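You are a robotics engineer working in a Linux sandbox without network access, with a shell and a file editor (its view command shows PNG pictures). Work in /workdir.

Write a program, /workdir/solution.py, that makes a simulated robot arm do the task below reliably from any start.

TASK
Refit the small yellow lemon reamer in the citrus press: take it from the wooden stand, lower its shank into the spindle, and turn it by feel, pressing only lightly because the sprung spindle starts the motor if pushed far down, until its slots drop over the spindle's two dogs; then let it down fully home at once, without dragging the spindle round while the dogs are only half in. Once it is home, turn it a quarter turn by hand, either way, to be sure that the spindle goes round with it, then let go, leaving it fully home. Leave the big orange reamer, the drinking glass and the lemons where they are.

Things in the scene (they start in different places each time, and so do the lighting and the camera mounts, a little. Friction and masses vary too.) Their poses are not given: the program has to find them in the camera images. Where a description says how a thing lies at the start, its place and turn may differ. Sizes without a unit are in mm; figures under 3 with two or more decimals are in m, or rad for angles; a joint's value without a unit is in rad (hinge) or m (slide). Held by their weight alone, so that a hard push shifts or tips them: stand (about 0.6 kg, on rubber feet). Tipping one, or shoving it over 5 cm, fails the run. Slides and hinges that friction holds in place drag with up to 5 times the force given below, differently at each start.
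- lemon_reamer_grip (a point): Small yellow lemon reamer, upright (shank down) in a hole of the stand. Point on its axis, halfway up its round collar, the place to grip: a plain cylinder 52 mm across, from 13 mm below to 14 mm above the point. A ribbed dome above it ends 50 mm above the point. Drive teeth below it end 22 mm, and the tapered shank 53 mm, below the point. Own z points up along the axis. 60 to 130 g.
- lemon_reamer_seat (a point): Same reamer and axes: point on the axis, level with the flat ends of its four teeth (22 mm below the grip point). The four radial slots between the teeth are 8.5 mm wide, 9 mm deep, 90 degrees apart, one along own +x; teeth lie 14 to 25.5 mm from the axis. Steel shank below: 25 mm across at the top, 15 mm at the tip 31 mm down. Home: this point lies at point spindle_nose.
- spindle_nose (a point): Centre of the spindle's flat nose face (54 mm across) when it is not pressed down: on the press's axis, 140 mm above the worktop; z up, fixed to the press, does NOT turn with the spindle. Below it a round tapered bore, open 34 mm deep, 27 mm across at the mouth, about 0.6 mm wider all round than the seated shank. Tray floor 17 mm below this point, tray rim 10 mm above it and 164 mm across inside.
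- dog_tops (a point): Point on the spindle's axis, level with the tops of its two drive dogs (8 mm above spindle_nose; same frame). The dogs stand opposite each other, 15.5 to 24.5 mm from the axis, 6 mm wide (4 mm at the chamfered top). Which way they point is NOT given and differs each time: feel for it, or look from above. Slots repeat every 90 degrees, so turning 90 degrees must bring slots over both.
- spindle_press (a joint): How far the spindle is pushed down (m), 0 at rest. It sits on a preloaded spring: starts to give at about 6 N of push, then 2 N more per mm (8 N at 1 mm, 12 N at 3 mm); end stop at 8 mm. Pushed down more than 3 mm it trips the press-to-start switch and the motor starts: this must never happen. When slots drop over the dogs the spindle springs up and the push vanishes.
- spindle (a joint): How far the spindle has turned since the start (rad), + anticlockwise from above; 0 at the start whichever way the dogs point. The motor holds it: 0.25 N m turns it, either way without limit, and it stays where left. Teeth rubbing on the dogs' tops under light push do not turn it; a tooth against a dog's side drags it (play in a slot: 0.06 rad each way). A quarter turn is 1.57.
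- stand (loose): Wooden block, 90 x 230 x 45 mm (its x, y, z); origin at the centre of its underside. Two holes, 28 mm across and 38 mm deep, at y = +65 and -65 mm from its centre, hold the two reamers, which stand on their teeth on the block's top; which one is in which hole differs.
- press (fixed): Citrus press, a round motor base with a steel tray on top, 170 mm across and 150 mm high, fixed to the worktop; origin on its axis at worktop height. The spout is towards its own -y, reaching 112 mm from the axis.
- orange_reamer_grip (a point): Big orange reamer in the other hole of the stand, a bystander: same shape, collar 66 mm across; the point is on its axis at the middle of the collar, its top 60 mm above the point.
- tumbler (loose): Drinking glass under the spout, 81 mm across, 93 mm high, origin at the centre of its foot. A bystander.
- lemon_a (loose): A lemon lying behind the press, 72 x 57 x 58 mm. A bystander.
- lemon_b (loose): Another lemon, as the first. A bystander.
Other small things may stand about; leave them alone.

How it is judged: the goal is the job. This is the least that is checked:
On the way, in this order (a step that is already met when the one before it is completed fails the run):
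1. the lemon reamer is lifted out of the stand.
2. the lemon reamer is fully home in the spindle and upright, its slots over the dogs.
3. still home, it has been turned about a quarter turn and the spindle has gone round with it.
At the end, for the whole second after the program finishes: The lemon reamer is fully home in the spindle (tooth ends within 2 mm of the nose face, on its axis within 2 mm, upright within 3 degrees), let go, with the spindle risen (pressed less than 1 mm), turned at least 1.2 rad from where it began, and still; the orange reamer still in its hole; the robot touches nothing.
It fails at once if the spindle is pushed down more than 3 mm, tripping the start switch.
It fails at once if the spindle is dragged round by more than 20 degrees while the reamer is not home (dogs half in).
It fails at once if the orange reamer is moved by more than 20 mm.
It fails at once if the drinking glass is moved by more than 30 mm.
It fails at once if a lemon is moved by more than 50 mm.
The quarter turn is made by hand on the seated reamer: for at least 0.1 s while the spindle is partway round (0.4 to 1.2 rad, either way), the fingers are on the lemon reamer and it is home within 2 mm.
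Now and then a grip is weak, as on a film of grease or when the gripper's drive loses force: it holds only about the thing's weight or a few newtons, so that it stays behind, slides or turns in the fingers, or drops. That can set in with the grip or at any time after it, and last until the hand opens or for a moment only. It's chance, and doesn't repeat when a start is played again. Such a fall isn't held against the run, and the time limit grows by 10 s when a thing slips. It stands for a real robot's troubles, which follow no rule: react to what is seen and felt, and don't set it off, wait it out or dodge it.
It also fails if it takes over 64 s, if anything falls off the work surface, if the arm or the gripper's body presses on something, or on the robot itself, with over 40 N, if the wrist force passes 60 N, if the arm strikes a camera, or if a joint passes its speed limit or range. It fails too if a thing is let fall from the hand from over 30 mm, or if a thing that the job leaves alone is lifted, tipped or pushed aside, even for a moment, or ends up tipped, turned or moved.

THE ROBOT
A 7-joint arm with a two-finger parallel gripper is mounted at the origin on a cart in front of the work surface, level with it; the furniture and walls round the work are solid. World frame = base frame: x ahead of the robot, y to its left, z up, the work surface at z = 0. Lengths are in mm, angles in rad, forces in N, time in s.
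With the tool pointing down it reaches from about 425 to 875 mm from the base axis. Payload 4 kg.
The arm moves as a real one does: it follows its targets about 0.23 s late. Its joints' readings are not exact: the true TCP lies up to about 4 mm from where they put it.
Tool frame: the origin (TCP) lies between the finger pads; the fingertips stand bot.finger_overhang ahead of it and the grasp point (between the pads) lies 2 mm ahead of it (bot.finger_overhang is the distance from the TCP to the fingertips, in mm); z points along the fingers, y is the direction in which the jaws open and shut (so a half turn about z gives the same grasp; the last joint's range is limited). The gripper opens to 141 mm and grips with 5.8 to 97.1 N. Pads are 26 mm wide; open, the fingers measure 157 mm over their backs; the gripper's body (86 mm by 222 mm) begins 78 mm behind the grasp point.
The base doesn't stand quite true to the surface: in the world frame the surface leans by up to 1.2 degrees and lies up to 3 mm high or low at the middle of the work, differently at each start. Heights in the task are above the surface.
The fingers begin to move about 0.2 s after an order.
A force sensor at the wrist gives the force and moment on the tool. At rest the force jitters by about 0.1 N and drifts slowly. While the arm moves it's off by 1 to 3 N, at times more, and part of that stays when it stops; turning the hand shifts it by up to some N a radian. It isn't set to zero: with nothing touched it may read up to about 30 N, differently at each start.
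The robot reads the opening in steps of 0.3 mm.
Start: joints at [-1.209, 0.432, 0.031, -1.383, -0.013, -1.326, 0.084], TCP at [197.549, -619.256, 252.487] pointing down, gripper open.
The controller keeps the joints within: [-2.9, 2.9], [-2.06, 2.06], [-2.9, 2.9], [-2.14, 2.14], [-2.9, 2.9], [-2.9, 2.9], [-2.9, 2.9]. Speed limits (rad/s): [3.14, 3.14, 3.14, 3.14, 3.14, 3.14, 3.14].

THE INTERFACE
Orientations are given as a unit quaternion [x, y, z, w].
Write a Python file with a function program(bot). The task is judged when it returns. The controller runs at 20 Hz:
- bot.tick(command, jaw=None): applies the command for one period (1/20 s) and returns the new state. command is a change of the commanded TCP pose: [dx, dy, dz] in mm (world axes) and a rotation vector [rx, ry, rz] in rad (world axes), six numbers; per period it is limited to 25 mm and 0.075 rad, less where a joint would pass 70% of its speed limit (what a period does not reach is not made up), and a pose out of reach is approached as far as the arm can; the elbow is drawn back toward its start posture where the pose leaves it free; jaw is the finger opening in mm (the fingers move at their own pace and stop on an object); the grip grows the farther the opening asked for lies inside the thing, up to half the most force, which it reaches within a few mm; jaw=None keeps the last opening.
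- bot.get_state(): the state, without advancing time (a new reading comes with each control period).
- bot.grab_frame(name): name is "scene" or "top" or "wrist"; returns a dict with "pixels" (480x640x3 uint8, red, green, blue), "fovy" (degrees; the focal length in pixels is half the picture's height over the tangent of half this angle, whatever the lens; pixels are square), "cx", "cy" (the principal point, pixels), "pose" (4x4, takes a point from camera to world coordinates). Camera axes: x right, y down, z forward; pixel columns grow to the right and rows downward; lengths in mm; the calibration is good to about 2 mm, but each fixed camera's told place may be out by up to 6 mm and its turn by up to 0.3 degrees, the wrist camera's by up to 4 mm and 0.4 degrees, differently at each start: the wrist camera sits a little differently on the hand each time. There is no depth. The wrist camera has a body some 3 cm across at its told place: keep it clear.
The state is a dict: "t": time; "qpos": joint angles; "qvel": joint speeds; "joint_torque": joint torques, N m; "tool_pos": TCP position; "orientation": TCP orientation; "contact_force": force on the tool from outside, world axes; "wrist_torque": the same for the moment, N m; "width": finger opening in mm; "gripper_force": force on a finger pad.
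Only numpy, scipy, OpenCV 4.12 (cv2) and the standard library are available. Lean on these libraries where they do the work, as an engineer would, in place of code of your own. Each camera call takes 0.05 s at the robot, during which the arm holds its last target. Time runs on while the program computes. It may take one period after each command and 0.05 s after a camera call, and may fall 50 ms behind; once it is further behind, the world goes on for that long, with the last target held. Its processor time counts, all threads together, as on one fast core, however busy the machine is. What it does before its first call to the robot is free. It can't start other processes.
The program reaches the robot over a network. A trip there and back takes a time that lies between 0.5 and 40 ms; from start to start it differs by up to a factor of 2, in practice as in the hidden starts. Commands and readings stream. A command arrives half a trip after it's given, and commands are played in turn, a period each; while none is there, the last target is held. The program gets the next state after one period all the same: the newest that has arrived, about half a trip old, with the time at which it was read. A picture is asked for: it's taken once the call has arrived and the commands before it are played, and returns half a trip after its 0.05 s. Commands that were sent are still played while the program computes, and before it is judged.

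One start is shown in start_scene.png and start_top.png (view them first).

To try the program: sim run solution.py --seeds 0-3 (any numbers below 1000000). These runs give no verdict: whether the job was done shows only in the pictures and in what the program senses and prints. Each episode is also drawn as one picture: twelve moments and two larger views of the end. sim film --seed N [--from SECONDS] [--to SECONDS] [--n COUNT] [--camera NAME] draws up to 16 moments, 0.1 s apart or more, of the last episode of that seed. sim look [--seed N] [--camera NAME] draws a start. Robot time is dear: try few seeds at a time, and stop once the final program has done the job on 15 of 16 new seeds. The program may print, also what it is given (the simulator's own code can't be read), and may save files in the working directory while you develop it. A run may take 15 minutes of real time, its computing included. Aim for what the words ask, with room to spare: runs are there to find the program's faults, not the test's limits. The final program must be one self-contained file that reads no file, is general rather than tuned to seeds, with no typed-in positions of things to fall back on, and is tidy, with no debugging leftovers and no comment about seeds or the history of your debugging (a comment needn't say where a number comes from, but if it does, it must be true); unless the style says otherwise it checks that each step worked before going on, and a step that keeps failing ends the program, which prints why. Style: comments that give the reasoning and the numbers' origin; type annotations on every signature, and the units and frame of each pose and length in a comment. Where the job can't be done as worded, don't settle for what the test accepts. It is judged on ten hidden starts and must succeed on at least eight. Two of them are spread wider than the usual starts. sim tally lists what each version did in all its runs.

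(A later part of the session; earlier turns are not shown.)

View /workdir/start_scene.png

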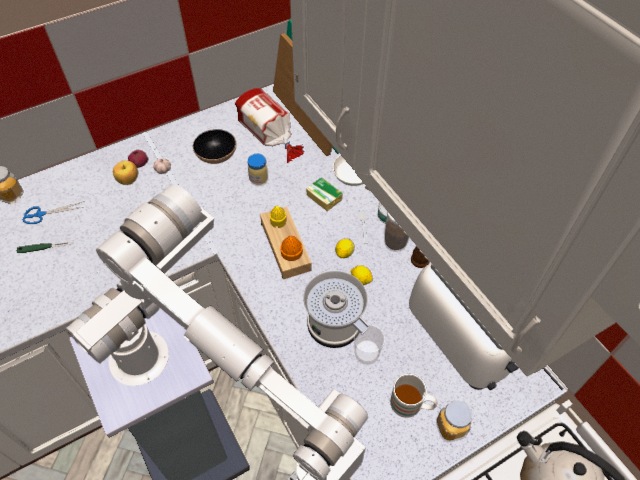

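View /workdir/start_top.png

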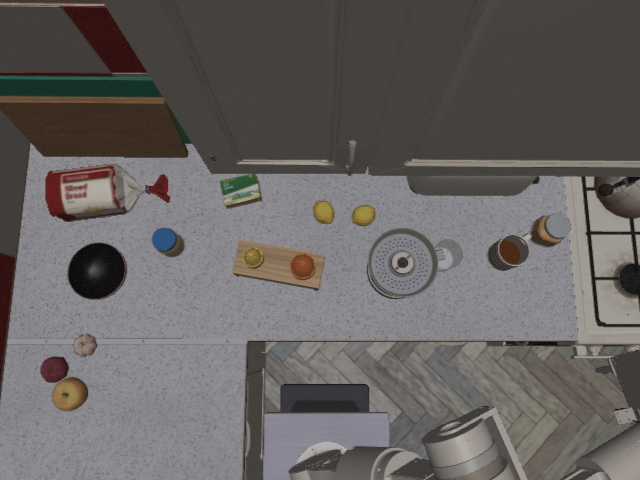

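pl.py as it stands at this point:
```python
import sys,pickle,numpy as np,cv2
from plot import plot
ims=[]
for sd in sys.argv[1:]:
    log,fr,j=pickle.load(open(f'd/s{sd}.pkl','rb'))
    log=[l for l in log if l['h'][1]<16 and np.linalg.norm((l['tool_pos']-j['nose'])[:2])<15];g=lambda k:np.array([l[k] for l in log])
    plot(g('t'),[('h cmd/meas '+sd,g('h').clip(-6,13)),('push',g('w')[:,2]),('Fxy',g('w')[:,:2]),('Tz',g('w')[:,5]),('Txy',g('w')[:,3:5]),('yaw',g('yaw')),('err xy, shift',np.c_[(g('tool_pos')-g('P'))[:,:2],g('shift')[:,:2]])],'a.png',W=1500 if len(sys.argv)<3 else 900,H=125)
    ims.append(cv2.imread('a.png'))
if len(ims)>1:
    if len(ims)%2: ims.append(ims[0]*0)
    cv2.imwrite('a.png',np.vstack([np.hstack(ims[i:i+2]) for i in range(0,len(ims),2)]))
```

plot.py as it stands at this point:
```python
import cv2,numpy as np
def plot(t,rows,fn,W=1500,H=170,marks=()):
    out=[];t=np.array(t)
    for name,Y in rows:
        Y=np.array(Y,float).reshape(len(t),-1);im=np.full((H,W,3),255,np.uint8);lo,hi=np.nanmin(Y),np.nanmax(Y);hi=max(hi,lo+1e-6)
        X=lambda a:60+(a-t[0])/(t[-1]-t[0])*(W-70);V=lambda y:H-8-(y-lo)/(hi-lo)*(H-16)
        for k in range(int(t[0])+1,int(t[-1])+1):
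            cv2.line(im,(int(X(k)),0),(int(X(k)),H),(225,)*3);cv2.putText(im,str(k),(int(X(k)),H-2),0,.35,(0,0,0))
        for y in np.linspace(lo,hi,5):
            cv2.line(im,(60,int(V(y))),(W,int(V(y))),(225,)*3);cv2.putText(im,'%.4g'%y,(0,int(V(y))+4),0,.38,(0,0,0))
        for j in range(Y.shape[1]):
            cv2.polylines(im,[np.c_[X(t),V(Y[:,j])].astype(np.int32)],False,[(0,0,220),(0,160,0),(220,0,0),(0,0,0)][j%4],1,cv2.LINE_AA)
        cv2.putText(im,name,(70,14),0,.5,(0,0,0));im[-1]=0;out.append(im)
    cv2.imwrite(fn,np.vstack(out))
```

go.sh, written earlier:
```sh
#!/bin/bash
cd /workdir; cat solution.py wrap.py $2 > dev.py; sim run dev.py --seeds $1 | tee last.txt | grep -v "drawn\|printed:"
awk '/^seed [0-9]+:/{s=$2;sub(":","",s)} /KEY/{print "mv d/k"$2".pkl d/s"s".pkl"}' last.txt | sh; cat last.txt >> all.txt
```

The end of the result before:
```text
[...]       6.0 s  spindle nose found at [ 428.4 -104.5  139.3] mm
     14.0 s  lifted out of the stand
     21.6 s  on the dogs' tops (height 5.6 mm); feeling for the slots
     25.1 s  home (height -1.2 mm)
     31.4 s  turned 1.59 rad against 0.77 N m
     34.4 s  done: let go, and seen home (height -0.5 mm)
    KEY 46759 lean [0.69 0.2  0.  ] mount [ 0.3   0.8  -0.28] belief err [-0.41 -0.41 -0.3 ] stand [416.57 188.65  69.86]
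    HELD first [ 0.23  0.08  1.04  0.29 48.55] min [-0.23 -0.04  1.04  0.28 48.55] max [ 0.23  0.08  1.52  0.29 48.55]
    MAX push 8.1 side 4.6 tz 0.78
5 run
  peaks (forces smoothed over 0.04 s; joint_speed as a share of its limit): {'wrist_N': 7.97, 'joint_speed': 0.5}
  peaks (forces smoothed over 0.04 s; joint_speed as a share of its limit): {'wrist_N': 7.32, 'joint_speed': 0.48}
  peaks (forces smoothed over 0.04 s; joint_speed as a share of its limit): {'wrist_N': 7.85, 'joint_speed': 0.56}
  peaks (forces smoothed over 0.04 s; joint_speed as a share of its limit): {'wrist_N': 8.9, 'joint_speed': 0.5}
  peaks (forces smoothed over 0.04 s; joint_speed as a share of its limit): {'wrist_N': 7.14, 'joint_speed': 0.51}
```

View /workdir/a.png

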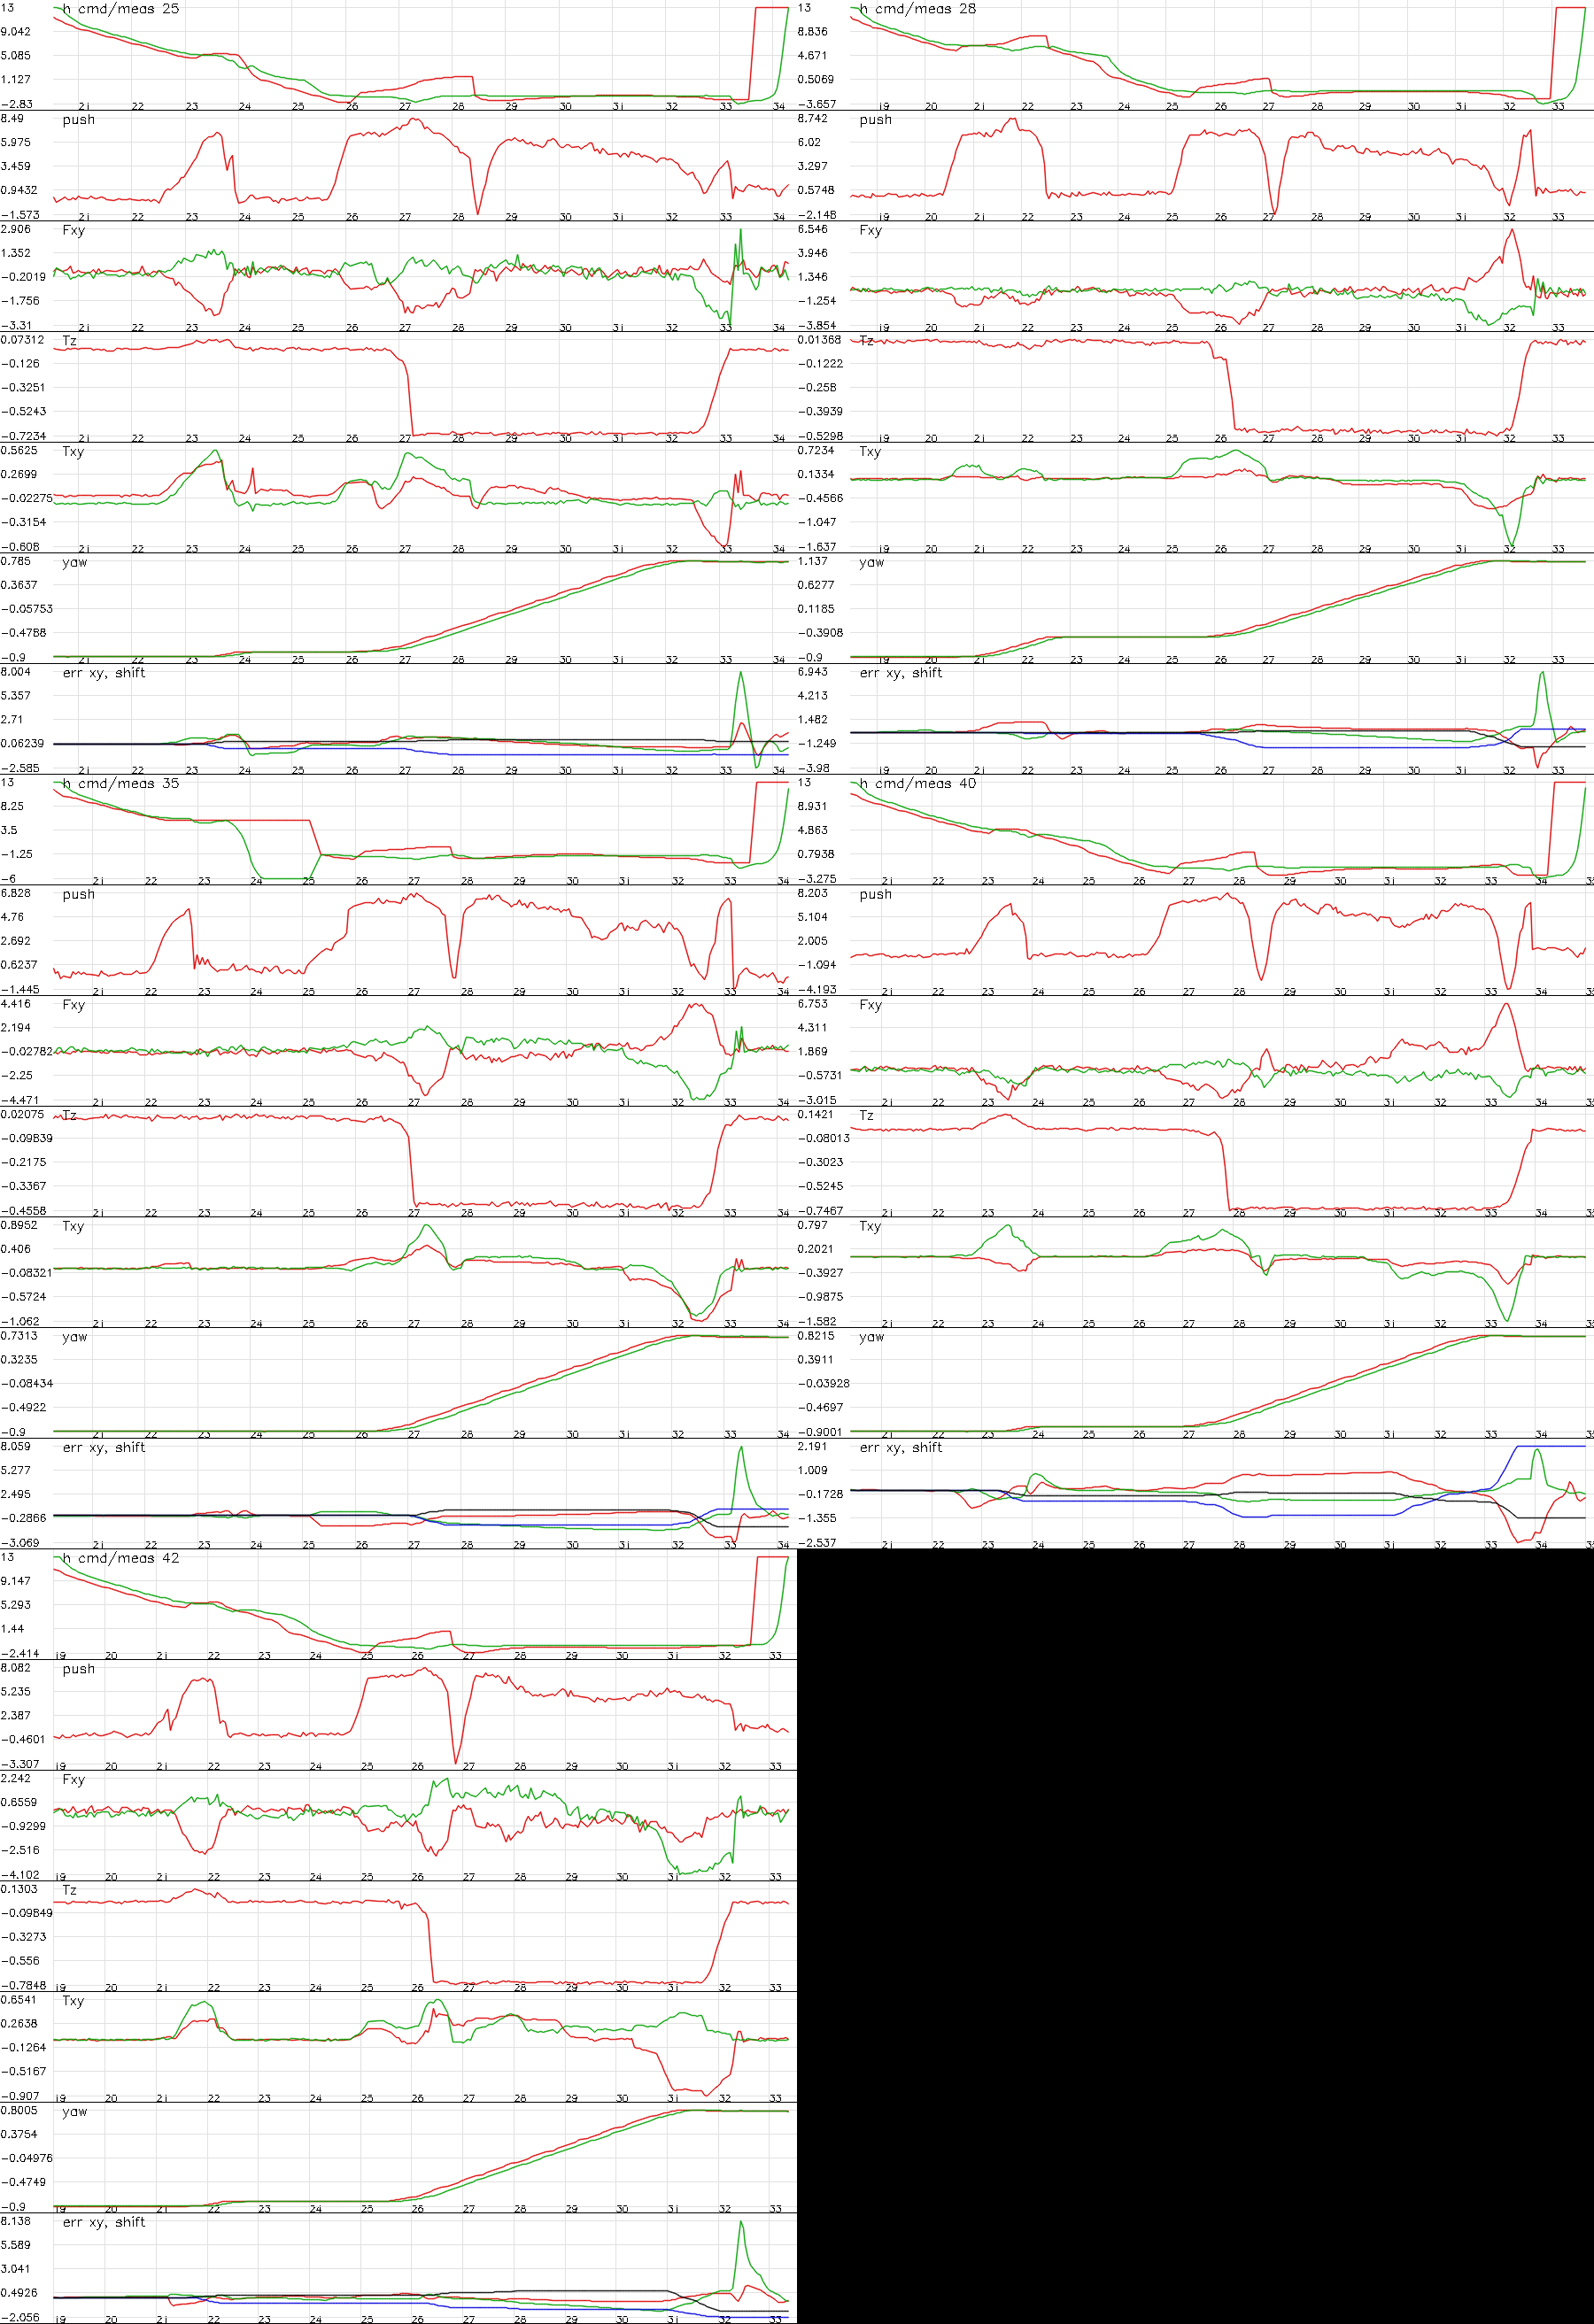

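```bash
cd /workdir; sim run solution.py --seeds 500-505 | tee f1.txt | grep -v printed:
```

```text
seed 500: ran (43.33 s, 0.05 s of it while the program computed)
  peaks (forces smoothed over 0.04 s; joint_speed as a share of its limit): {'wrist_N': 7.31, 'joint_speed': 0.54}
      6.4 s  spindle nose found at [441.1 -97.8 137.7] mm
     16.2 s  the grip is weak, so the reamer was put back; looking for it
     20.1 s  lifted out of the stand
     27.5 s  on the dogs' tops (height 6.7 mm); feeling for the slots
     32.8 s  home (height -1.3 mm)
     38.9 s  turned 1.58 rad against 0.64 N m
     42.0 s  done: let go, and seen home (height -1.4 mm)
seed 501: ran (40.43 s, 0.06 s of it while the program computed)
  peaks (forces smoothed over 0.04 s; joint_speed as a share of its limit): {'wrist_N': 8.01, 'joint_speed': 0.53}
      7.6 s  spindle nose found at [506.1 -93.3 139.2] mm
     15.3 s  lifted out of the stand
     22.7 s  on the dogs' tops (height 6.5 mm); feeling for the slots
     25.8 s  on the dogs' tops (height 6.1 mm); feeling for the slots
     29.8 s  home (height -1.6 mm)
     36.0 s  turned 1.60 rad against 1.01 N m
     39.1 s  done: let go, and seen home (height -0.5 mm)
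seed 502: ran (35.05 s, 0.07 s of it while the program computed)
  peaks (forces smoothed over 0.04 s; joint_speed as a share of its limit): {'wrist_N': 7.6, 'joint_speed': 0.48}
      6.7 s  spindle nose found at [ 538.9 -135.7  135.2] mm
     14.1 s  lifted out of the stand
     24.4 s  home (height -1.2 mm)
     30.6 s  turned 1.59 rad against 0.65 N m
     33.7 s  done: let go, and seen home (height -0.5 mm)
seed 503: ran (39.32 s, 0.07 s of it while the program computed)
  peaks (forces smoothed over 0.04 s; joint_speed as a share of its limit): {'wrist_N': 10.3, 'joint_speed': 0.57}
      6.4 s  spindle nose found at [ 492.5 -213.6  138.1] mm
     14.5 s  lifted out of the stand
     22.1 s  on the dogs' tops (height 6.6 mm); feeling for the slots
     28.7 s  home (height -1.5 mm)
     34.9 s  turned -1.58 rad against 1.01 N m
     38.0 s  done: let go, and seen home (height -0.9 mm)
seed 504: ran (38.84 s, 0.07 s of it while the program computed)
  peaks (forces smoothed over 0.04 s; joint_speed as a share of its limit): {'wrist_N': 7.5, 'joint_speed': 0.57}
      6.4 s  spindle nose found at [ 456.8 -217.8  138.1] mm
     15.0 s  lifted out of the stand
     23.0 s  on the dogs' tops (height 6.4 mm); feeling for the slots
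     28.0 s  home (height -1.6 mm)
     34.4 s  turned 1.59 rad against 0.29 N m
     37.5 s  done: let go, and seen home (height -0.2 mm)
seed 505: ran (37.7 s, 0.06 s of it while the program computed)
  peaks (forces smoothed over 0.04 s; joint_speed as a share of its limit): {'wrist_N': 7.47, 'joint_speed': 0.49}
      7.3 s  spindle nose found at [ 478.9 -103.6  139.2] mm
     15.2 s  lifted out of the stand
     22.2 s  on the dogs' tops (height 7.1 mm); feeling for the slots
     27.0 s  home (height -0.8 mm)
     33.3 s  turned 1.60 rad against 0.43 N m
     36.4 s  done: let go, and seen home (height -1.1 mm)
seed 500 drawn, picture: /workdir/pics/film_38_500.png
seed 501 drawn, picture: /workdir/pics/film_38_501.png
seed 502 drawn, picture: /workdir/pics/film_38_502.png
seed 503 drawn, picture: /workdir/pics/film_38_503.png
seed 504 drawn, picture: /workdir/pics/film_38_504.png
seed 505 drawn, picture: /workdir/pics/film_38_505.png
6 run
```

```bash
cd /workdir; ./go.sh 502-503 | grep "seed\|MAX\|peaks\|done\|weak\|fresh"; python3 pl.py 502 503; cp a.png c.png; python3 -c "
import pickle,numpy as np,cv2
from plot import plot
log,fr,j=pickle.load(open('d/s502.pkl','rb'));log=[l for l in log if l['t']>14];g=lambda k:np.array([l[k] for l in log])
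plot(g('t'),[('x',g('tool_pos')[:,0]),('err',(g('tool_pos')-g('P')).clip(-6,6)),('tau 1,2,4,6',g('joint_torque')[:,[0,1,3,5]])],'a.png',W=1800,H=150)
cv2.imwrite('a.png',np.vstack([cv2.imread('c.png'),cv2.imread('a.png')]))"
```

View /workdir/a.png

View /workdir/pics/film_38_502.png

```text
seed 502: ran (35.35 s, 0.05 s of it while the program computed)
  peaks (forces smoothed over 0.04 s; joint_speed as a share of its limit): {'wrist_N': 7.61, 'joint_speed': 0.48}
     34.0 s  done: let go, and seen home (height -1.3 mm)
    MAX push 8.4 side 4.9 tz 0.67
seed 503: ran (39.2 s)
  peaks (forces smoothed over 0.04 s; joint_speed as a share of its limit): {'wrist_N': 9.19, 'joint_speed': 0.57}
     37.9 s  done: let go, and seen home (height -1.8 mm)
    MAX push 8.5 side 7.4 tz 1.03
```

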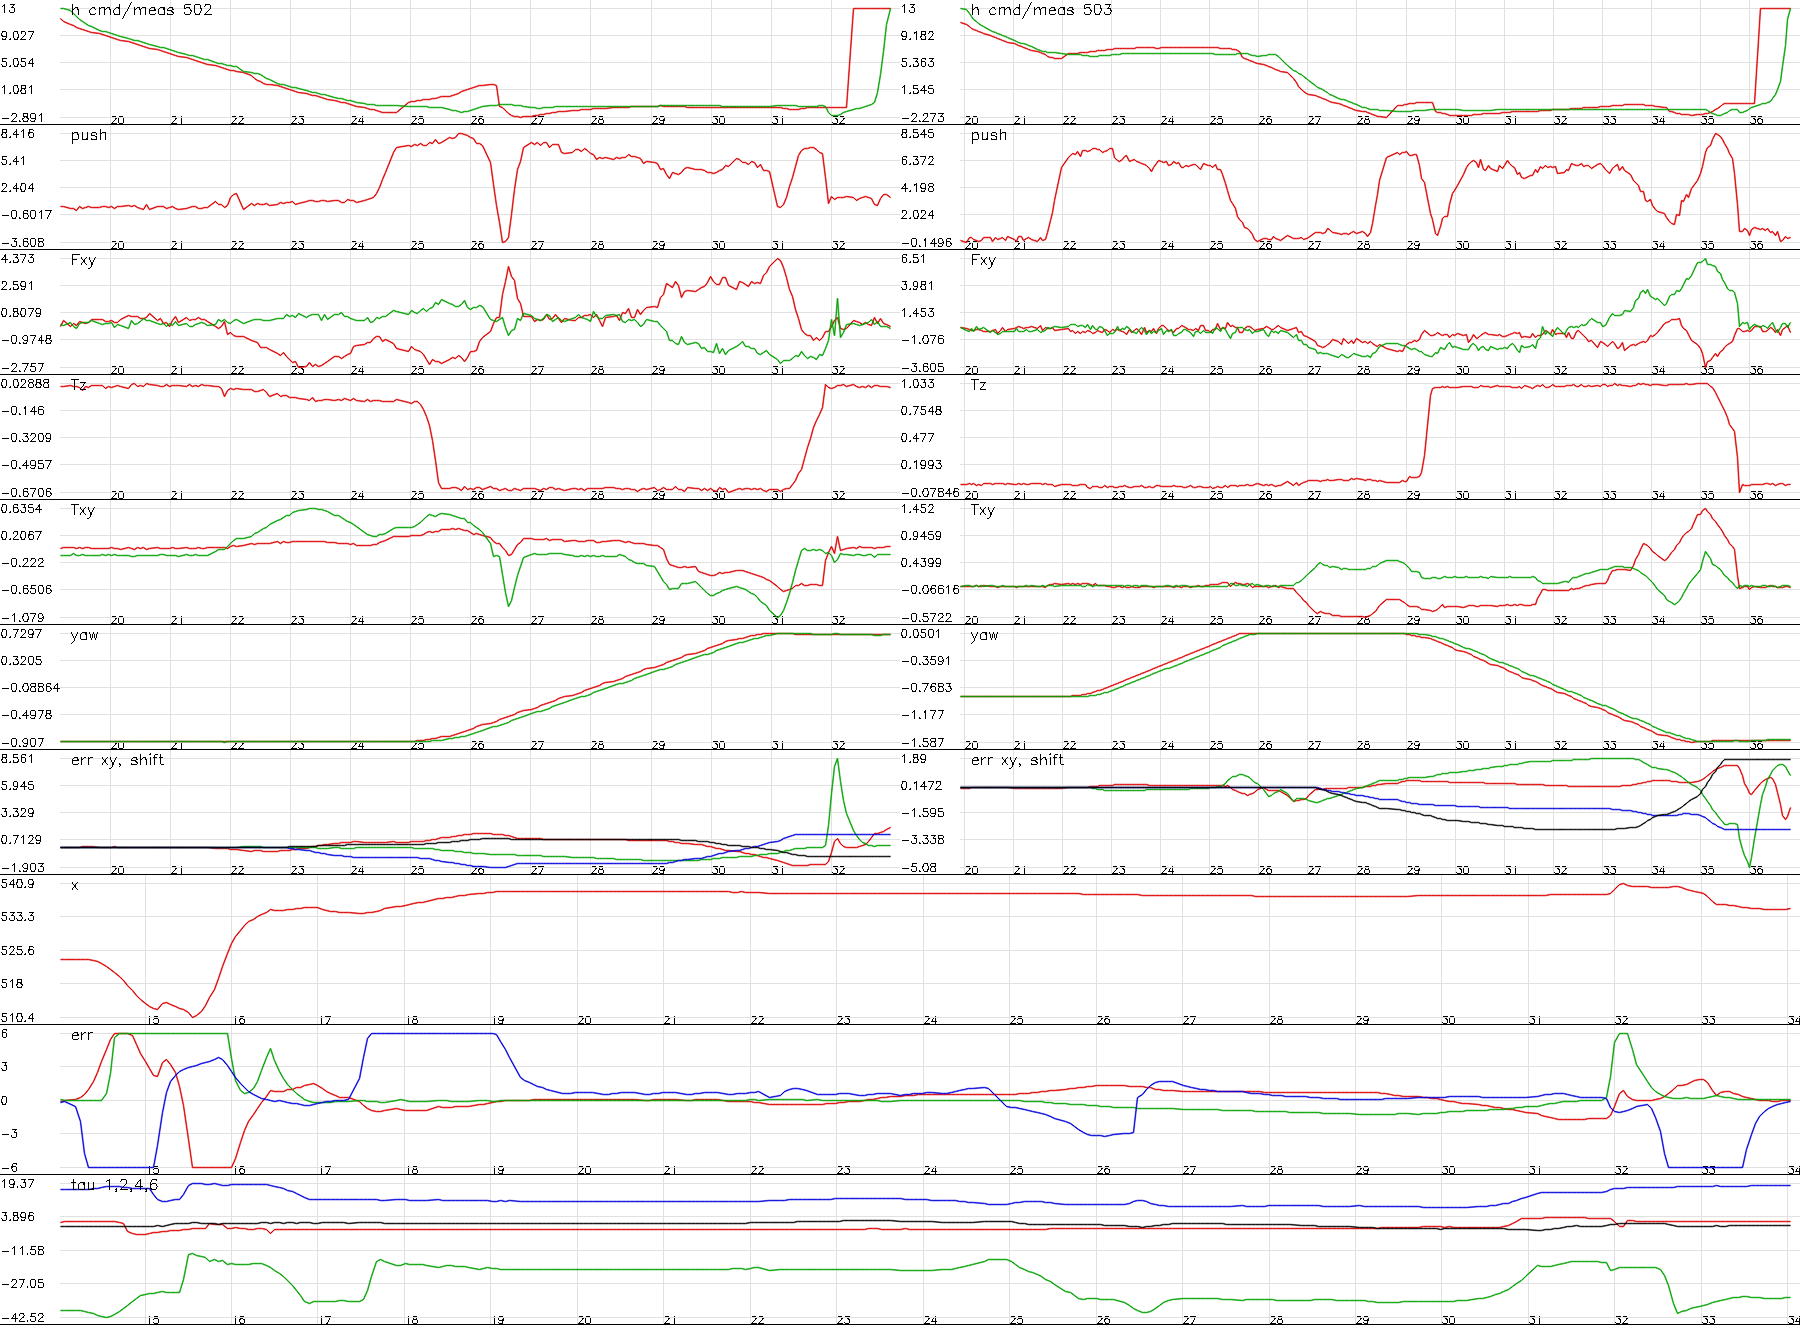

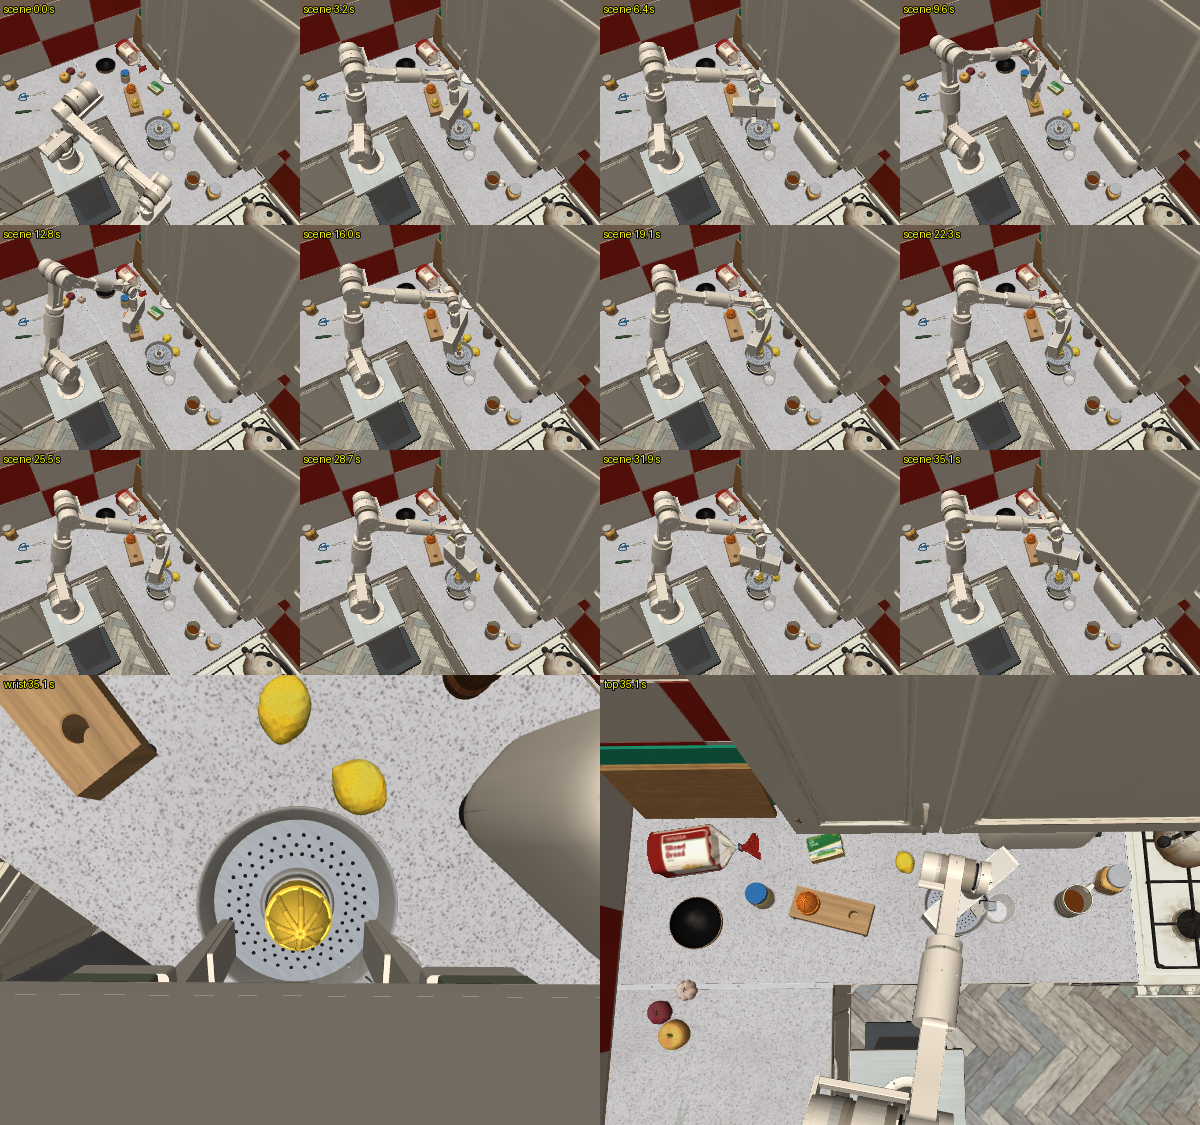

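```bash
cd /workdir; sim run solution.py --seeds 506-510 | tee f2.txt | grep -v "printed:\|drawn"; python3 -c "
import cv2,numpy as np,glob,os
o=[]
for s in [25,28,35,40,42]+list(range(500,511)):
  im=cv2.imread(sorted(glob.glob(f'pics/film_*_{s}.png'),key=os.path.getmtime)[0])
  z=lambda a:cv2.resize(a,(300,240),interpolation=cv2.INTER_CUBIC)
  t=np.hstack([z(im[55:215,80:280]),z(im[505:665,980:1180]),im[780:1020,150:450]]);cv2.putText(t,str(s),(605,20),0,.7,(0,0,255),2);o.append(t)
cv2.imwrite('a.png',np.vstack([np.hstack(o[i:i+2]) for i in range(0,16,2)]))"; sim tally
```

View /workdir/a.png

```bash
cd /workdir; sed -n 290,545p solution.py; grep -n -i "dbg\|seed\|pickle\|open(" solution.py; awk 'length>100' solution.py; python3 -c "
import ast
t=ast.parse(open('solution.py').read())
print([f.name for f in ast.walk(t) if isinstance(f,ast.FunctionDef) and (f.returns is None or any(a.annotation is None and a.arg!='self' for a in f.args.args))])"
```

```text
seed 506: ran (41.14 s, 0.07 s of it while the program computed)
  peaks (forces smoothed over 0.04 s; joint_speed as a share of its limit): {'wrist_N': 7.28, 'joint_speed': 0.58}
      7.2 s  spindle nose found at [ 456.  -173.1  143.2] mm
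     16.3 s  lifted out of the stand
     23.2 s  on the dogs' tops (height 6.8 mm); feeling for the slots
     30.5 s  home (height -1.2 mm)
     36.8 s  turned -1.59 rad against 0.75 N m
     39.8 s  done: let go, and seen home (height -1.6 mm)
seed 507: ran (36.17 s, 0.05 s of it while the program computed)
  peaks (forces smoothed over 0.04 s; joint_speed as a share of its limit): {'wrist_N': 8.04, 'joint_speed': 0.49}
      7.6 s  spindle nose found at [ 458.6 -276.4  139.2] mm
     15.5 s  lifted out of the stand
     25.5 s  home (height -1.3 mm)
     31.7 s  turned 1.62 rad against 0.34 N m
     34.8 s  done: let go, and seen home (height -0.3 mm)
seed 508: ran (37.03 s, 0.07 s of it while the program computed)
  peaks (forces smoothed over 0.04 s; joint_speed as a share of its limit): {'wrist_N': 10.31, 'joint_speed': 0.53}
      6.4 s  spindle nose found at [ 550.1 -136.8  136.7] mm
     13.8 s  lifted out of the stand
     21.6 s  on the dogs' tops (height 6.6 mm); feeling for the slots
     26.4 s  home (height -1.4 mm)
     32.6 s  turned 1.59 rad against 1.01 N m
     35.7 s  done: let go, and seen home (height -0.7 mm)
seed 509: ran (39.48 s, 0.07 s of it while the program computed)
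  peaks (forces smoothed over 0.04 s; joint_speed as a share of its limit): {'wrist_N': 7.72, 'joint_speed': 0.48}
      6.1 s  spindle nose found at [433.6 -90.6 138. ] mm
     14.1 s  lifted out of the stand
     20.9 s  on the dogs' tops (height 6.6 mm); feeling for the slots
     24.7 s  on the dogs' tops (height 6.2 mm); feeling for the slots
     28.4 s  home (height -1.4 mm)
     34.5 s  turned -1.59 rad against 0.82 N m
     38.2 s  done: let go, and seen home (height -0.8 mm)
seed 510: ran (53.43 s, 0.05 s of it while the program computed)
  peaks (forces smoothed over 0.04 s; joint_speed as a share of its limit): {'wrist_N': 8.46, 'joint_speed': 0.54}
      6.0 s  spindle nose found at [ 493.5 -150.1  136.9] mm
     14.2 s  lifted out of the stand
     30.6 s  taking a fresh hold of the reamer in the spindle
     37.2 s  taking a fresh hold of the reamer in the spindle
     41.5 s  home (height -1.3 mm)
     48.5 s  turned 1.63 rad against 1.02 N m
     52.1 s  done: let go, and seen home (height -1.3 mm)
5 run
version 1, e0.py: 1 runs, on seeds 0; peak wrist force 0 N, highest fall 0 mm, largest shift of a thing to be left alone 0 mm
version 2, e1.py: 1 runs, on seeds 0; peak wrist force 1 N, highest fall 0 mm, largest shift of a thing to be left alone 0 mm
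version 3, e2.py: 1 runs, on seeds 0; peak wrist force 11 N, highest fall 0 mm, largest shift of a thing to be left alone 0 mm
version 4, dev.py: 4 runs, on seeds 0-3; peak wrist force 11 N, highest fall 0 mm, largest shift of a thing to be left alone 0 mm
version 5, dev.py: 4 runs, on seeds 6-9; peak wrist force 8 N, highest fall 0 mm, largest shift of a thing to be left alone 0 mm
version 6, dev.py: 4 runs, on seeds 8-11; peak wrist force 10 N, highest fall 0 mm, largest shift of a thing to be left alone 0 mm
version 7, dev.py: 2 runs, on seeds 1-2; peak wrist force 8 N, highest fall 0 mm, largest shift of a thing to be left alone 0 mm
version 8, dev.py: 8 runs, on seeds 6-13; peak wrist force 10 N, highest fall 156 mm, largest shift of a thing to be left alone 1 mm
version 9, dev.py: 2 runs, on seeds 20,23; peak wrist force 9 N, highest fall 2 mm, largest shift of a thing to be left alone 0 mm
version 10, dev.py: 7 runs, on seeds 25,28,35,40,42,502-503; peak wrist force 9 N, highest fall 1 mm, largest shift of a thing to be left alone 0 mm
version 11, solution.py as it stands: 11 runs, on seeds 500-510; peak wrist force 10 N, highest fall 0 mm, largest shift of a thing to be left alone 0 mm
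```

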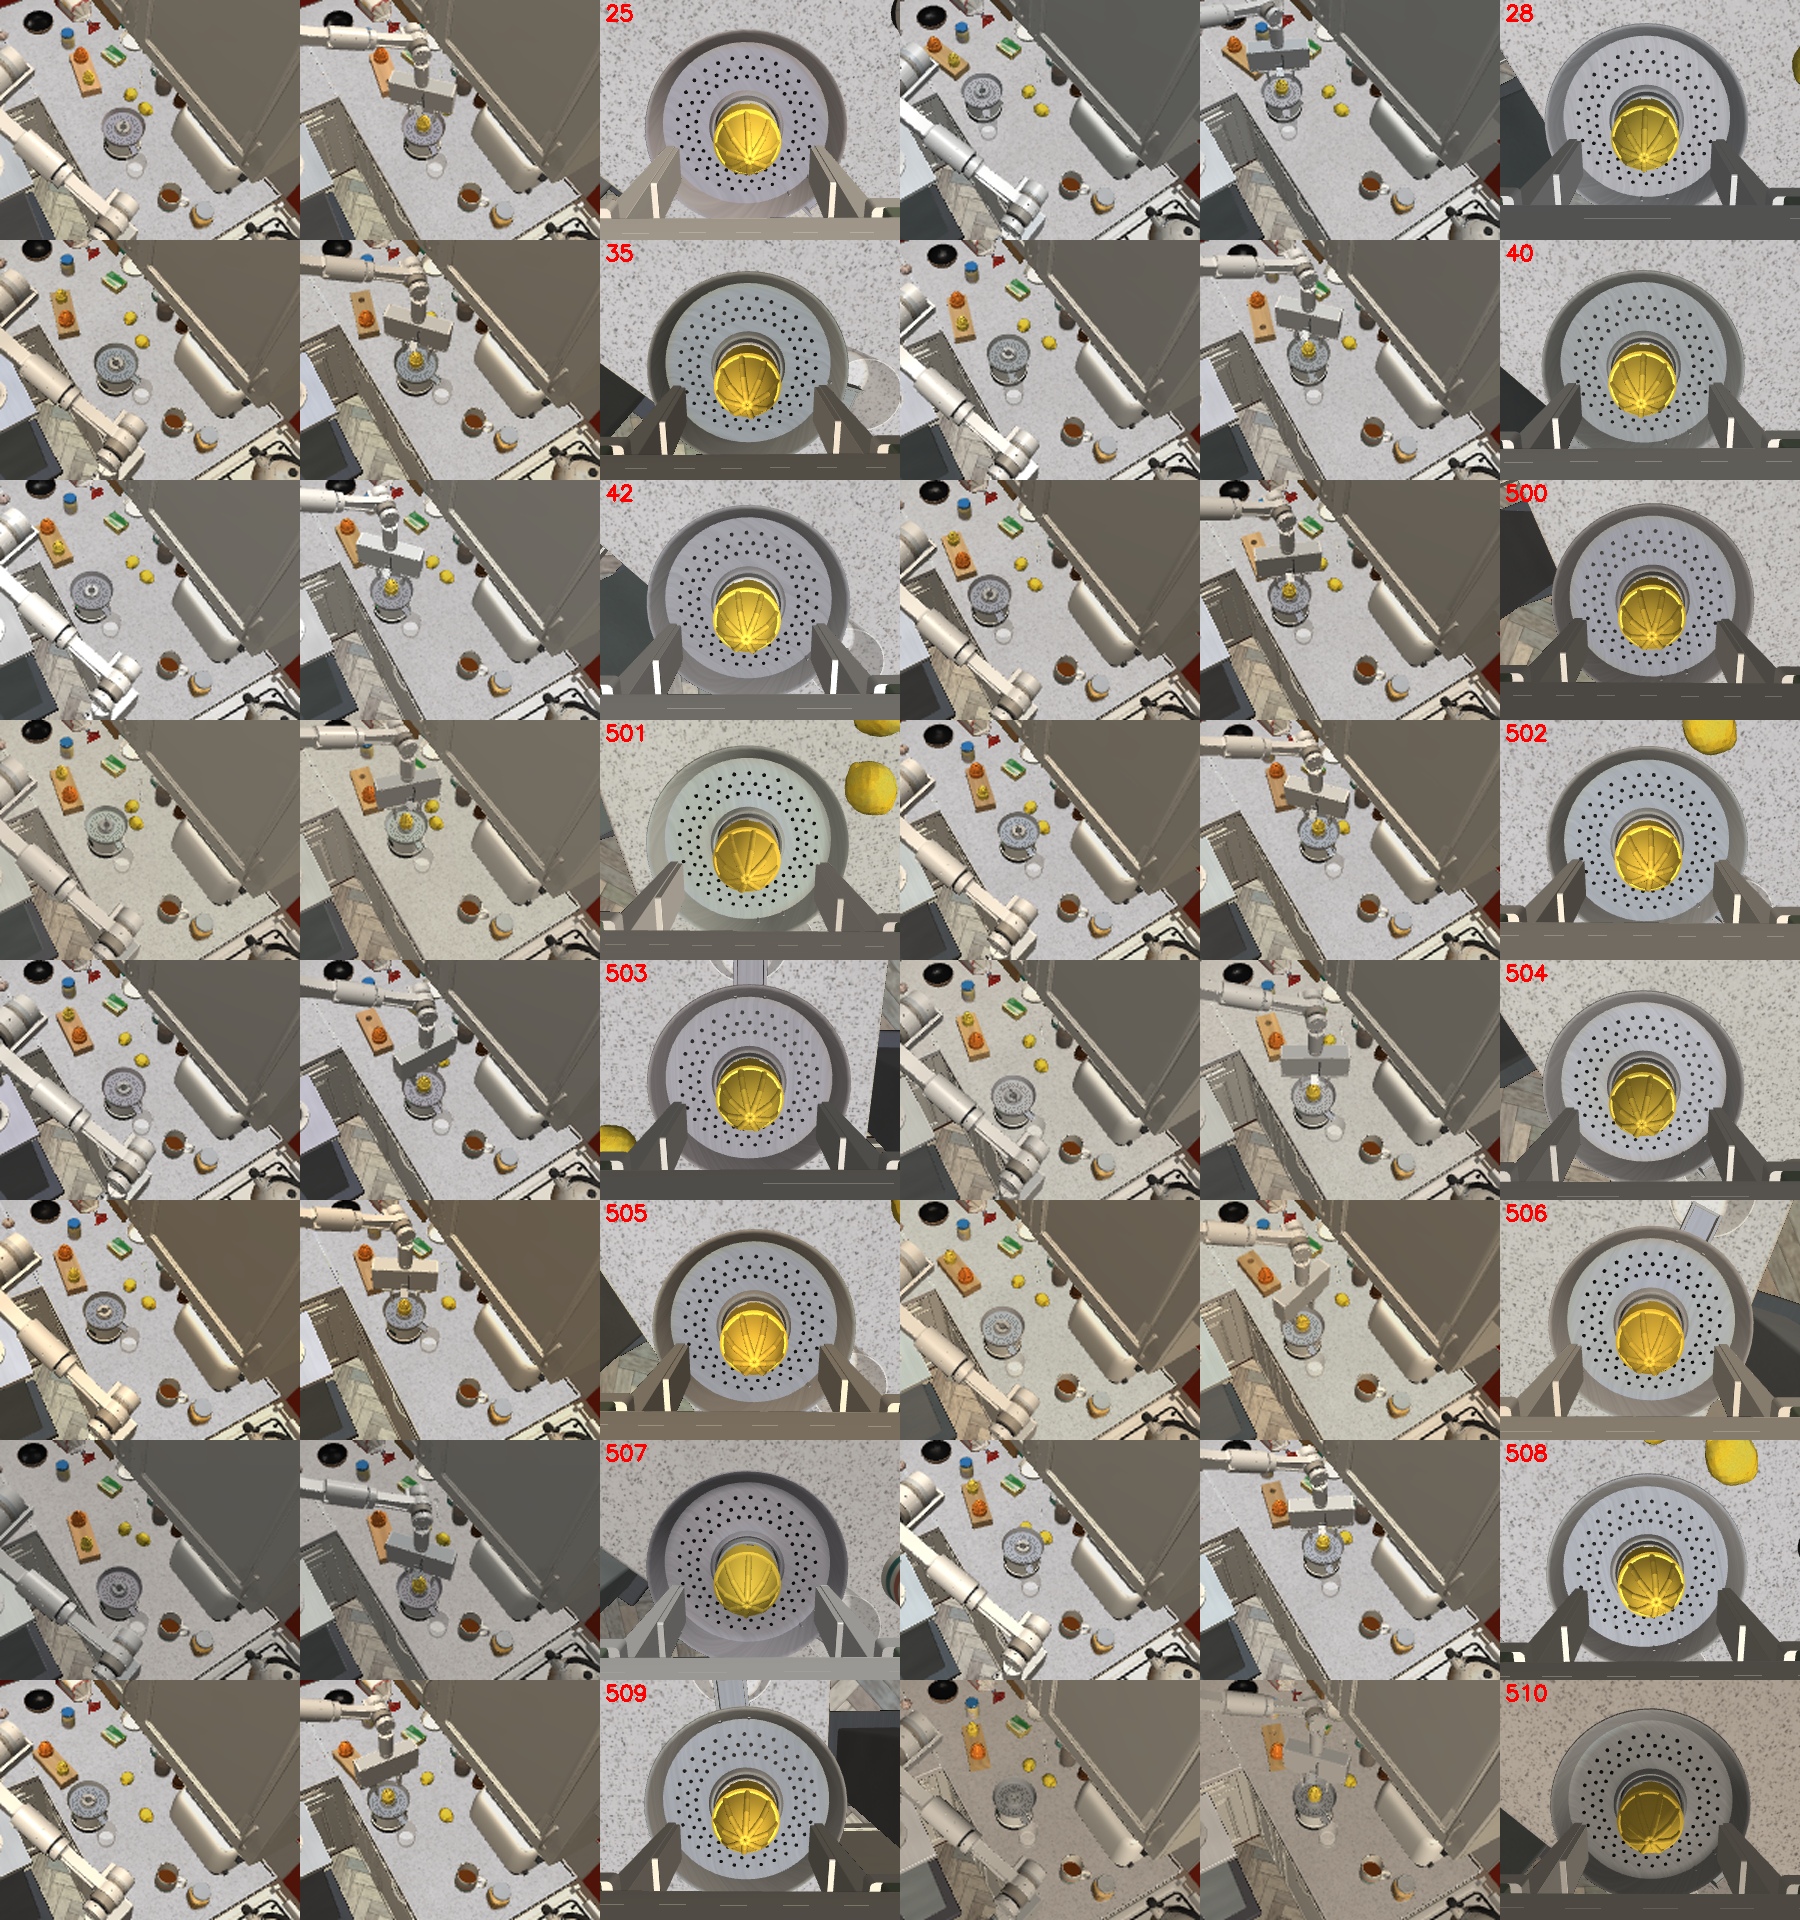

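```text


def yellow_outline(view: View, guess: Array) -> Array | None:
    """Pixels round the yellow blob at a guessed grip point (mm, view's frame), or None."""
    hue, saturation, coloured = colours(view)
    middle, radius = view.project(guess), COLLAR_RADIUS * view.scale(guess)     # px
    rows, cols = np.nonzero(coloured)
    shades, distance = hue[rows, cols], np.hypot(cols - middle[0], rows - middle[1]) / radius
    core = distance < 0.6
    if core.sum() < 0.5 * radius ** 2:
        return None
    own = np.percentile(shades[core], 70)
    # Split halfway to the wood's hue, if there is wood behind the reamer, and
    # halfway to grey, as steel takes on a tint.
    wood = shades[(distance < 2) & (shades < own - 4)]
    split = (own + np.median(wood)) / 2 if len(wood) > radius ** 2 else own - 8
    yellow = coloured & (hue > split) & (saturation > np.median(saturation[rows, cols][core]) / 2)
    yellow = cv2.morphologyEx(yellow.astype(np.uint8), cv2.MORPH_OPEN, None)
    contours, _ = cv2.findContours(yellow, cv2.RETR_EXTERNAL, cv2.CHAIN_APPROX_NONE)
    return next((c[:, 0] for c in contours if cv2.pointPolygonTest(c, middle, False) > 0), None)


def locate_reamer(view: View, guess: Array, lean: Rotation, height_spread: float) -> Array | None:
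    """Grip point (mm, view's frame) of the reamer near the guess, or None.

    It is fitted to the outline in a wrist picture. lean takes z to the reamer's
    axis; height_spread (mm) says how well the guess's z is known.
    """
    blob = yellow_outline(view, guess)
    if blob is None:
        return None
    # The outline is convex, so its reach in each direction describes it. Towards
    # the bottom of the picture it is the dome's, or hidden, and is left out.
    normals = circle(np.radians(np.arange(-195, 16, 5)))[:, :2]
    edge = blob[(blob @ normals.T).argmax(axis=0)]
    # The mix of colours across the edge places it to a fraction of a pixel.
    steps = np.linspace(-1.5, 2.5, 17)
    rgb = sample(view.pixels, edge[:, None] + steps[:, None] * normals[:, None]).astype(float)
    rgb -= rgb[:, -1:]
    cover = (rgb * rgb[:, :1]).sum(axis=2) / ((rgb[:, :1] ** 2).sum(axis=2) + 1)
    reach = (edge * normals).sum(axis=1) + steps[0] + np.ptp(steps) * cover.clip(0, 1).mean(axis=1)
    body = lean.apply(np.vstack([r * RING + z * UP for r, z in OUTLINE]))

    def residuals(point: Array) -> Array:
        model = (view.project(point + body) @ normals.T).max(axis=0)
        return np.r_[model - reach, (point[2] - guess[2]) / height_spread]

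    fit = least_squares(residuals, guess, loss="soft_l1", f_scale=0.3)
    matches = np.median(np.abs(fit.fun)) < 1.5      # px
    return fit.x if matches and np.linalg.norm((fit.x - guess)[:2]) < COLLAR_RADIUS else None


def rib_angle(view: View, grip: Array, lean: Rotation) -> float:
    """Heading of the ribs about the reamer's axis (rad, modulo 45 degrees), from their
    dark feet on the collar's bright top. grip (mm) and lean are in the view's frame."""
    towards = lean.inv().apply(view.pos - grip)
    # The half that faces the camera holds four whole rib spacings.
    angles = np.arctan2(towards[1], towards[0]) + np.linspace(-np.pi / 2, np.pi / 2, 128)
    radii = np.array([23.5, 24.0, 24.5])[:, None, None]     # mm, between dome and edge
    points = (radii * circle(angles) + COLLAR_TOP * UP) @ lean.as_matrix().T
    shade = np.log(sample(view.grey(), view.project(grip + points)).mean(axis=0) + 1)
    wave = (shade.mean() - shade) * np.hanning(len(angles)) * np.exp(1j * RIBS * angles)
    return float(np.angle(wave.sum()) / RIBS)


# ---------------------------------------------------------------- moving

def pointing_down(yaw: float) -> Rotation:
    """Tool orientation (world) with the fingers straight down, at a yaw (rad)."""
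    return Rotation.from_euler("xz", [np.pi, yaw])


def yaw_of(rot: Rotation) -> float:
    """Yaw (rad) of a tool orientation (world)."""
    x_axis = rot.apply([1, 0, 0])
    return float(np.arctan2(x_axis[1], x_axis[0]))


class Arm:
    """The robot, with absolute TCP targets, a zeroed force sensor and a corrected camera."""

    def __init__(self, bot: Any) -> None:
        self.bot = bot
        view = View.of(bot.grab_frame("wrist"))
        self.state = bot.get_state()
        # The wrist camera's told pose in the tool frame (mm), taken at rest.
        self.eye_pos = self.rot.inv().apply(view.pos - self.pos)
        self.eye_rot = self.rot.inv().as_matrix() @ view.rot
        self.target_pos, self.target_rot = self.pos, self.rot   # commanded TCP, mm, world
        self.rests = 0                      # readings averaged into the target so far
        self.mount = np.zeros(6)            # see View.corrected
        self.bias = np.zeros((3, 6))        # sensor's offset: [1, cos yaw, sin yaw] @ bias
        self.yaw_terms: list[Array] = []    # [1, cos yaw, sin yaw] in each period
        self.readings: list[Array] = []     # raw force (N) and moment (N m), world axes

    @property
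    def pos(self) -> Array:
        """TCP as read, mm, world."""
        return np.array(self.state["tool_pos"])

    @property
    def rot(self) -> Rotation:
        """Tool orientation as read, world."""
        return Rotation.from_quat(self.state["orientation"])

    def step(self, pos: Array, rot: Rotation, jaw: float | None = None) -> None:
        """Command a TCP pose (mm, world) and an opening (mm) for one period."""
        change = np.r_[pos - self.target_pos, (rot * self.target_rot.inv()).as_rotvec()]
        self.state = self.bot.tick(change, jaw)
        self.target_pos, self.target_rot = pos, rot
        yaw = yaw_of(self.rot)
        self.yaw_terms.append(np.array([1, np.cos(yaw), np.sin(yaw)]))
        self.readings.append(np.r_[self.state["contact_force"], self.state["wrist_torque"]])

    def hold(self, seconds: float, jaw: float | None = None) -> None:
        for _ in range(round(seconds / DT)):
            self.step(self.target_pos, self.target_rot, jaw)

    def path(self, points: list[Array], rot: Rotation,
             speed: float) -> list[tuple[Array, Rotation]]:
        """A pose for each period: through the points (mm, world) at up to speed
        (mm/s) with rounded corners, turning to rot at up to 1.1 rad/s."""
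        corners = np.array([self.target_pos, *points])
        along = np.r_[0, np.linalg.norm(np.diff(corners, axis=0), axis=1).cumsum()]
        turn = (rot * self.target_rot.inv()).as_rotvec()
        periods = int(max(along[-1] / speed, np.linalg.norm(turn) / 1.1) / DT) + 1
        share = np.clip(np.arange(-4, periods + 6) / periods, 0, 1)
        poses = np.column_stack([np.interp(share * along[-1], along, c) for c in corners.T] + [share])
        for width in (7, 5):    # two running means limit acceleration and jerk
            poses = uniform_filter1d(poses, width, axis=0, mode="nearest")
        return [(p[:3], Rotation.from_rotvec(p[3] * turn) * self.target_rot) for p in poses]

    def move(self, points: list[Array], rot: Rotation, speed: float = 350.0,
             jaw: float | None = None) -> None:
        """Move through free air (see path) and come to rest."""
        for pose in self.path(points, rot, speed):
            self.step(*pose, jaw)
        self.settle()

    def reach(self, pos: Array, rot: Rotation) -> bool:
        """Move slowly to a pose (mm, world) close to things. If something pushes
        back with 10 N, well above the sensor's error, back off and return False."""
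        self.tare()
        for pose in self.path([pos], rot, 90):
            self.step(*pose)
            if self.wrench()[2] > 10:
                self.step(self.target_pos + 20 * UP, self.target_rot)   # undo the target's lead
                self.settle()
                return False
        self.settle()
        return True

    def settle(self) -> None:
        """Wait for the arm, in free air, and learn where its target really is.

        The controller takes only changes and does not tell its target. At rest
        the readings scatter round that by up to 1 mm, so they are averaged; a
        larger gap means that commands were cut short, and starts the mean anew.
        """
        self.hold(0.25)
        for _ in range(10):
            before = self.pos
            self.hold(0.15)
            if np.linalg.norm(self.pos - before) < 0.4:     # mm
                break
        gap = self.pos - self.target_pos
        self.rests = 1 if np.linalg.norm(gap) > 6 else self.rests + 1
        self.target_pos = self.target_pos + gap / self.rests
        twist = (self.rot * self.target_rot.inv()).as_rotvec()
        self.target_rot = Rotation.from_rotvec(twist / self.rests) * self.target_rot

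    def learn_bias(self, since: int) -> None:
        """Fit the sensor's offset against yaw to the free-air readings from a period on."""
        self.bias = np.linalg.lstsq(self.yaw_terms[since:], self.readings[since:], rcond=None)[0]

    def wrench(self, periods: int = 1) -> Array:
        """Outside force (N) and moment (N m), world axes: mean of the last periods."""
        offset = np.array(self.yaw_terms[-periods:]) @ self.bias
        return (self.readings[-periods:] - offset).mean(axis=0)

    def tare(self) -> None:
        """Take what the sensor has read over the last 0.25 s as zero."""
        self.bias[0] += self.wrench(5)

    def look(self) -> View:
        return View.of(self.bot.grab_frame("wrist")).corrected(self.mount)

    def look_in_hand(self) -> View:
        """A wrist view in the tool frame, which holds even while the arm moves."""
        view = View.of(self.bot.grab_frame("wrist"))
        return replace(view, pos=self.eye_pos, rot=self.eye_rot).corrected(self.mount)

    def on_collar(self) -> bool:
        """Whether the fingers have stopped at the collar's width, within 3 mm."""
        return abs(self.state["width"] - 2 * COLLAR_RADIUS) < 3


# ---------------------------------------------------------------- the job

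class Refit:
    """The steps of the job. A "height" is that of the tooth ends above the
    spindle's nose, in mm along the press's axis: 8 on the dogs' tops, 0 at home."""

    def __init__(self, bot: Any) -> None:
        top = View.of(bot.grab_frame("top"))
        self.in_stand = find_reamer(top)    # reamer's grip point in the stand, mm, world
        self.nose = find_press(top)         # mm, world
        self.arm = Arm(bot)
        self.lean = Rotation.identity()     # world z to the press's axis
        self.axis = UP                      # the press's axis, world
        self.held = np.zeros(3)             # reamer's grip point, mm, tool frame
        self.first_held = np.zeros(3)       # the same, just after the fingers closed
        self.turned = 0.0                   # rad, seated reamer's turn so far, + anticlockwise
        self.resistance: list[float] = []   # N m, felt against that turn in each period
        self.sweep = 1                      # sense of the search for the slots
        # What is commanded at the spindle:
        self.height = HOVER                 # mm
        self.yaw = WORK_YAW                 # rad
        self.shift = np.zeros(3)            # mm, world: yielding to side forces

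    def run(self) -> None:
        self.survey()
        in_spindle = False
        for _ in range(ATTEMPTS):
            try:
                if in_spindle:
                    self.regrip()
                else:
                    self.pick()
                    self.carry()
                self.seat()
                self.quarter_turn()
                self.let_go()
                return
            except ReamerLost as loss:
                self.report(f"{loss}; looking for it")
                self.arm.hold(0.6, OPEN)
                in_spindle = self.see_in_spindle() is not None
        raise StepFailed("the reamer keeps slipping out of the fingers")

    def report(self, text: str) -> None:
        print(f"{self.arm.state['t']:5.1f} s  {text}")

    # Where things are

    def upright(self, yaw: float) -> Rotation:
        """Tool orientation (world) square to the worktop, at a yaw (rad)."""
        return self.lean * pointing_down(yaw)

    def height_of(self, grip: Array) -> float:
        """Height (mm) of a reamer with this grip point (mm, world)."""
        return float((grip - self.nose) @ self.axis - SEAT_DEPTH)

    def actual_height(self) -> float:
        """Height (mm) of the held reamer, by the arm's reading."""
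        return self.height_of(self.arm.pos + self.arm.rot.apply(self.held))
        poses = np.column_stack([np.interp(share * along[-1], along, c) for c in corners.T] + [share])
[]
```

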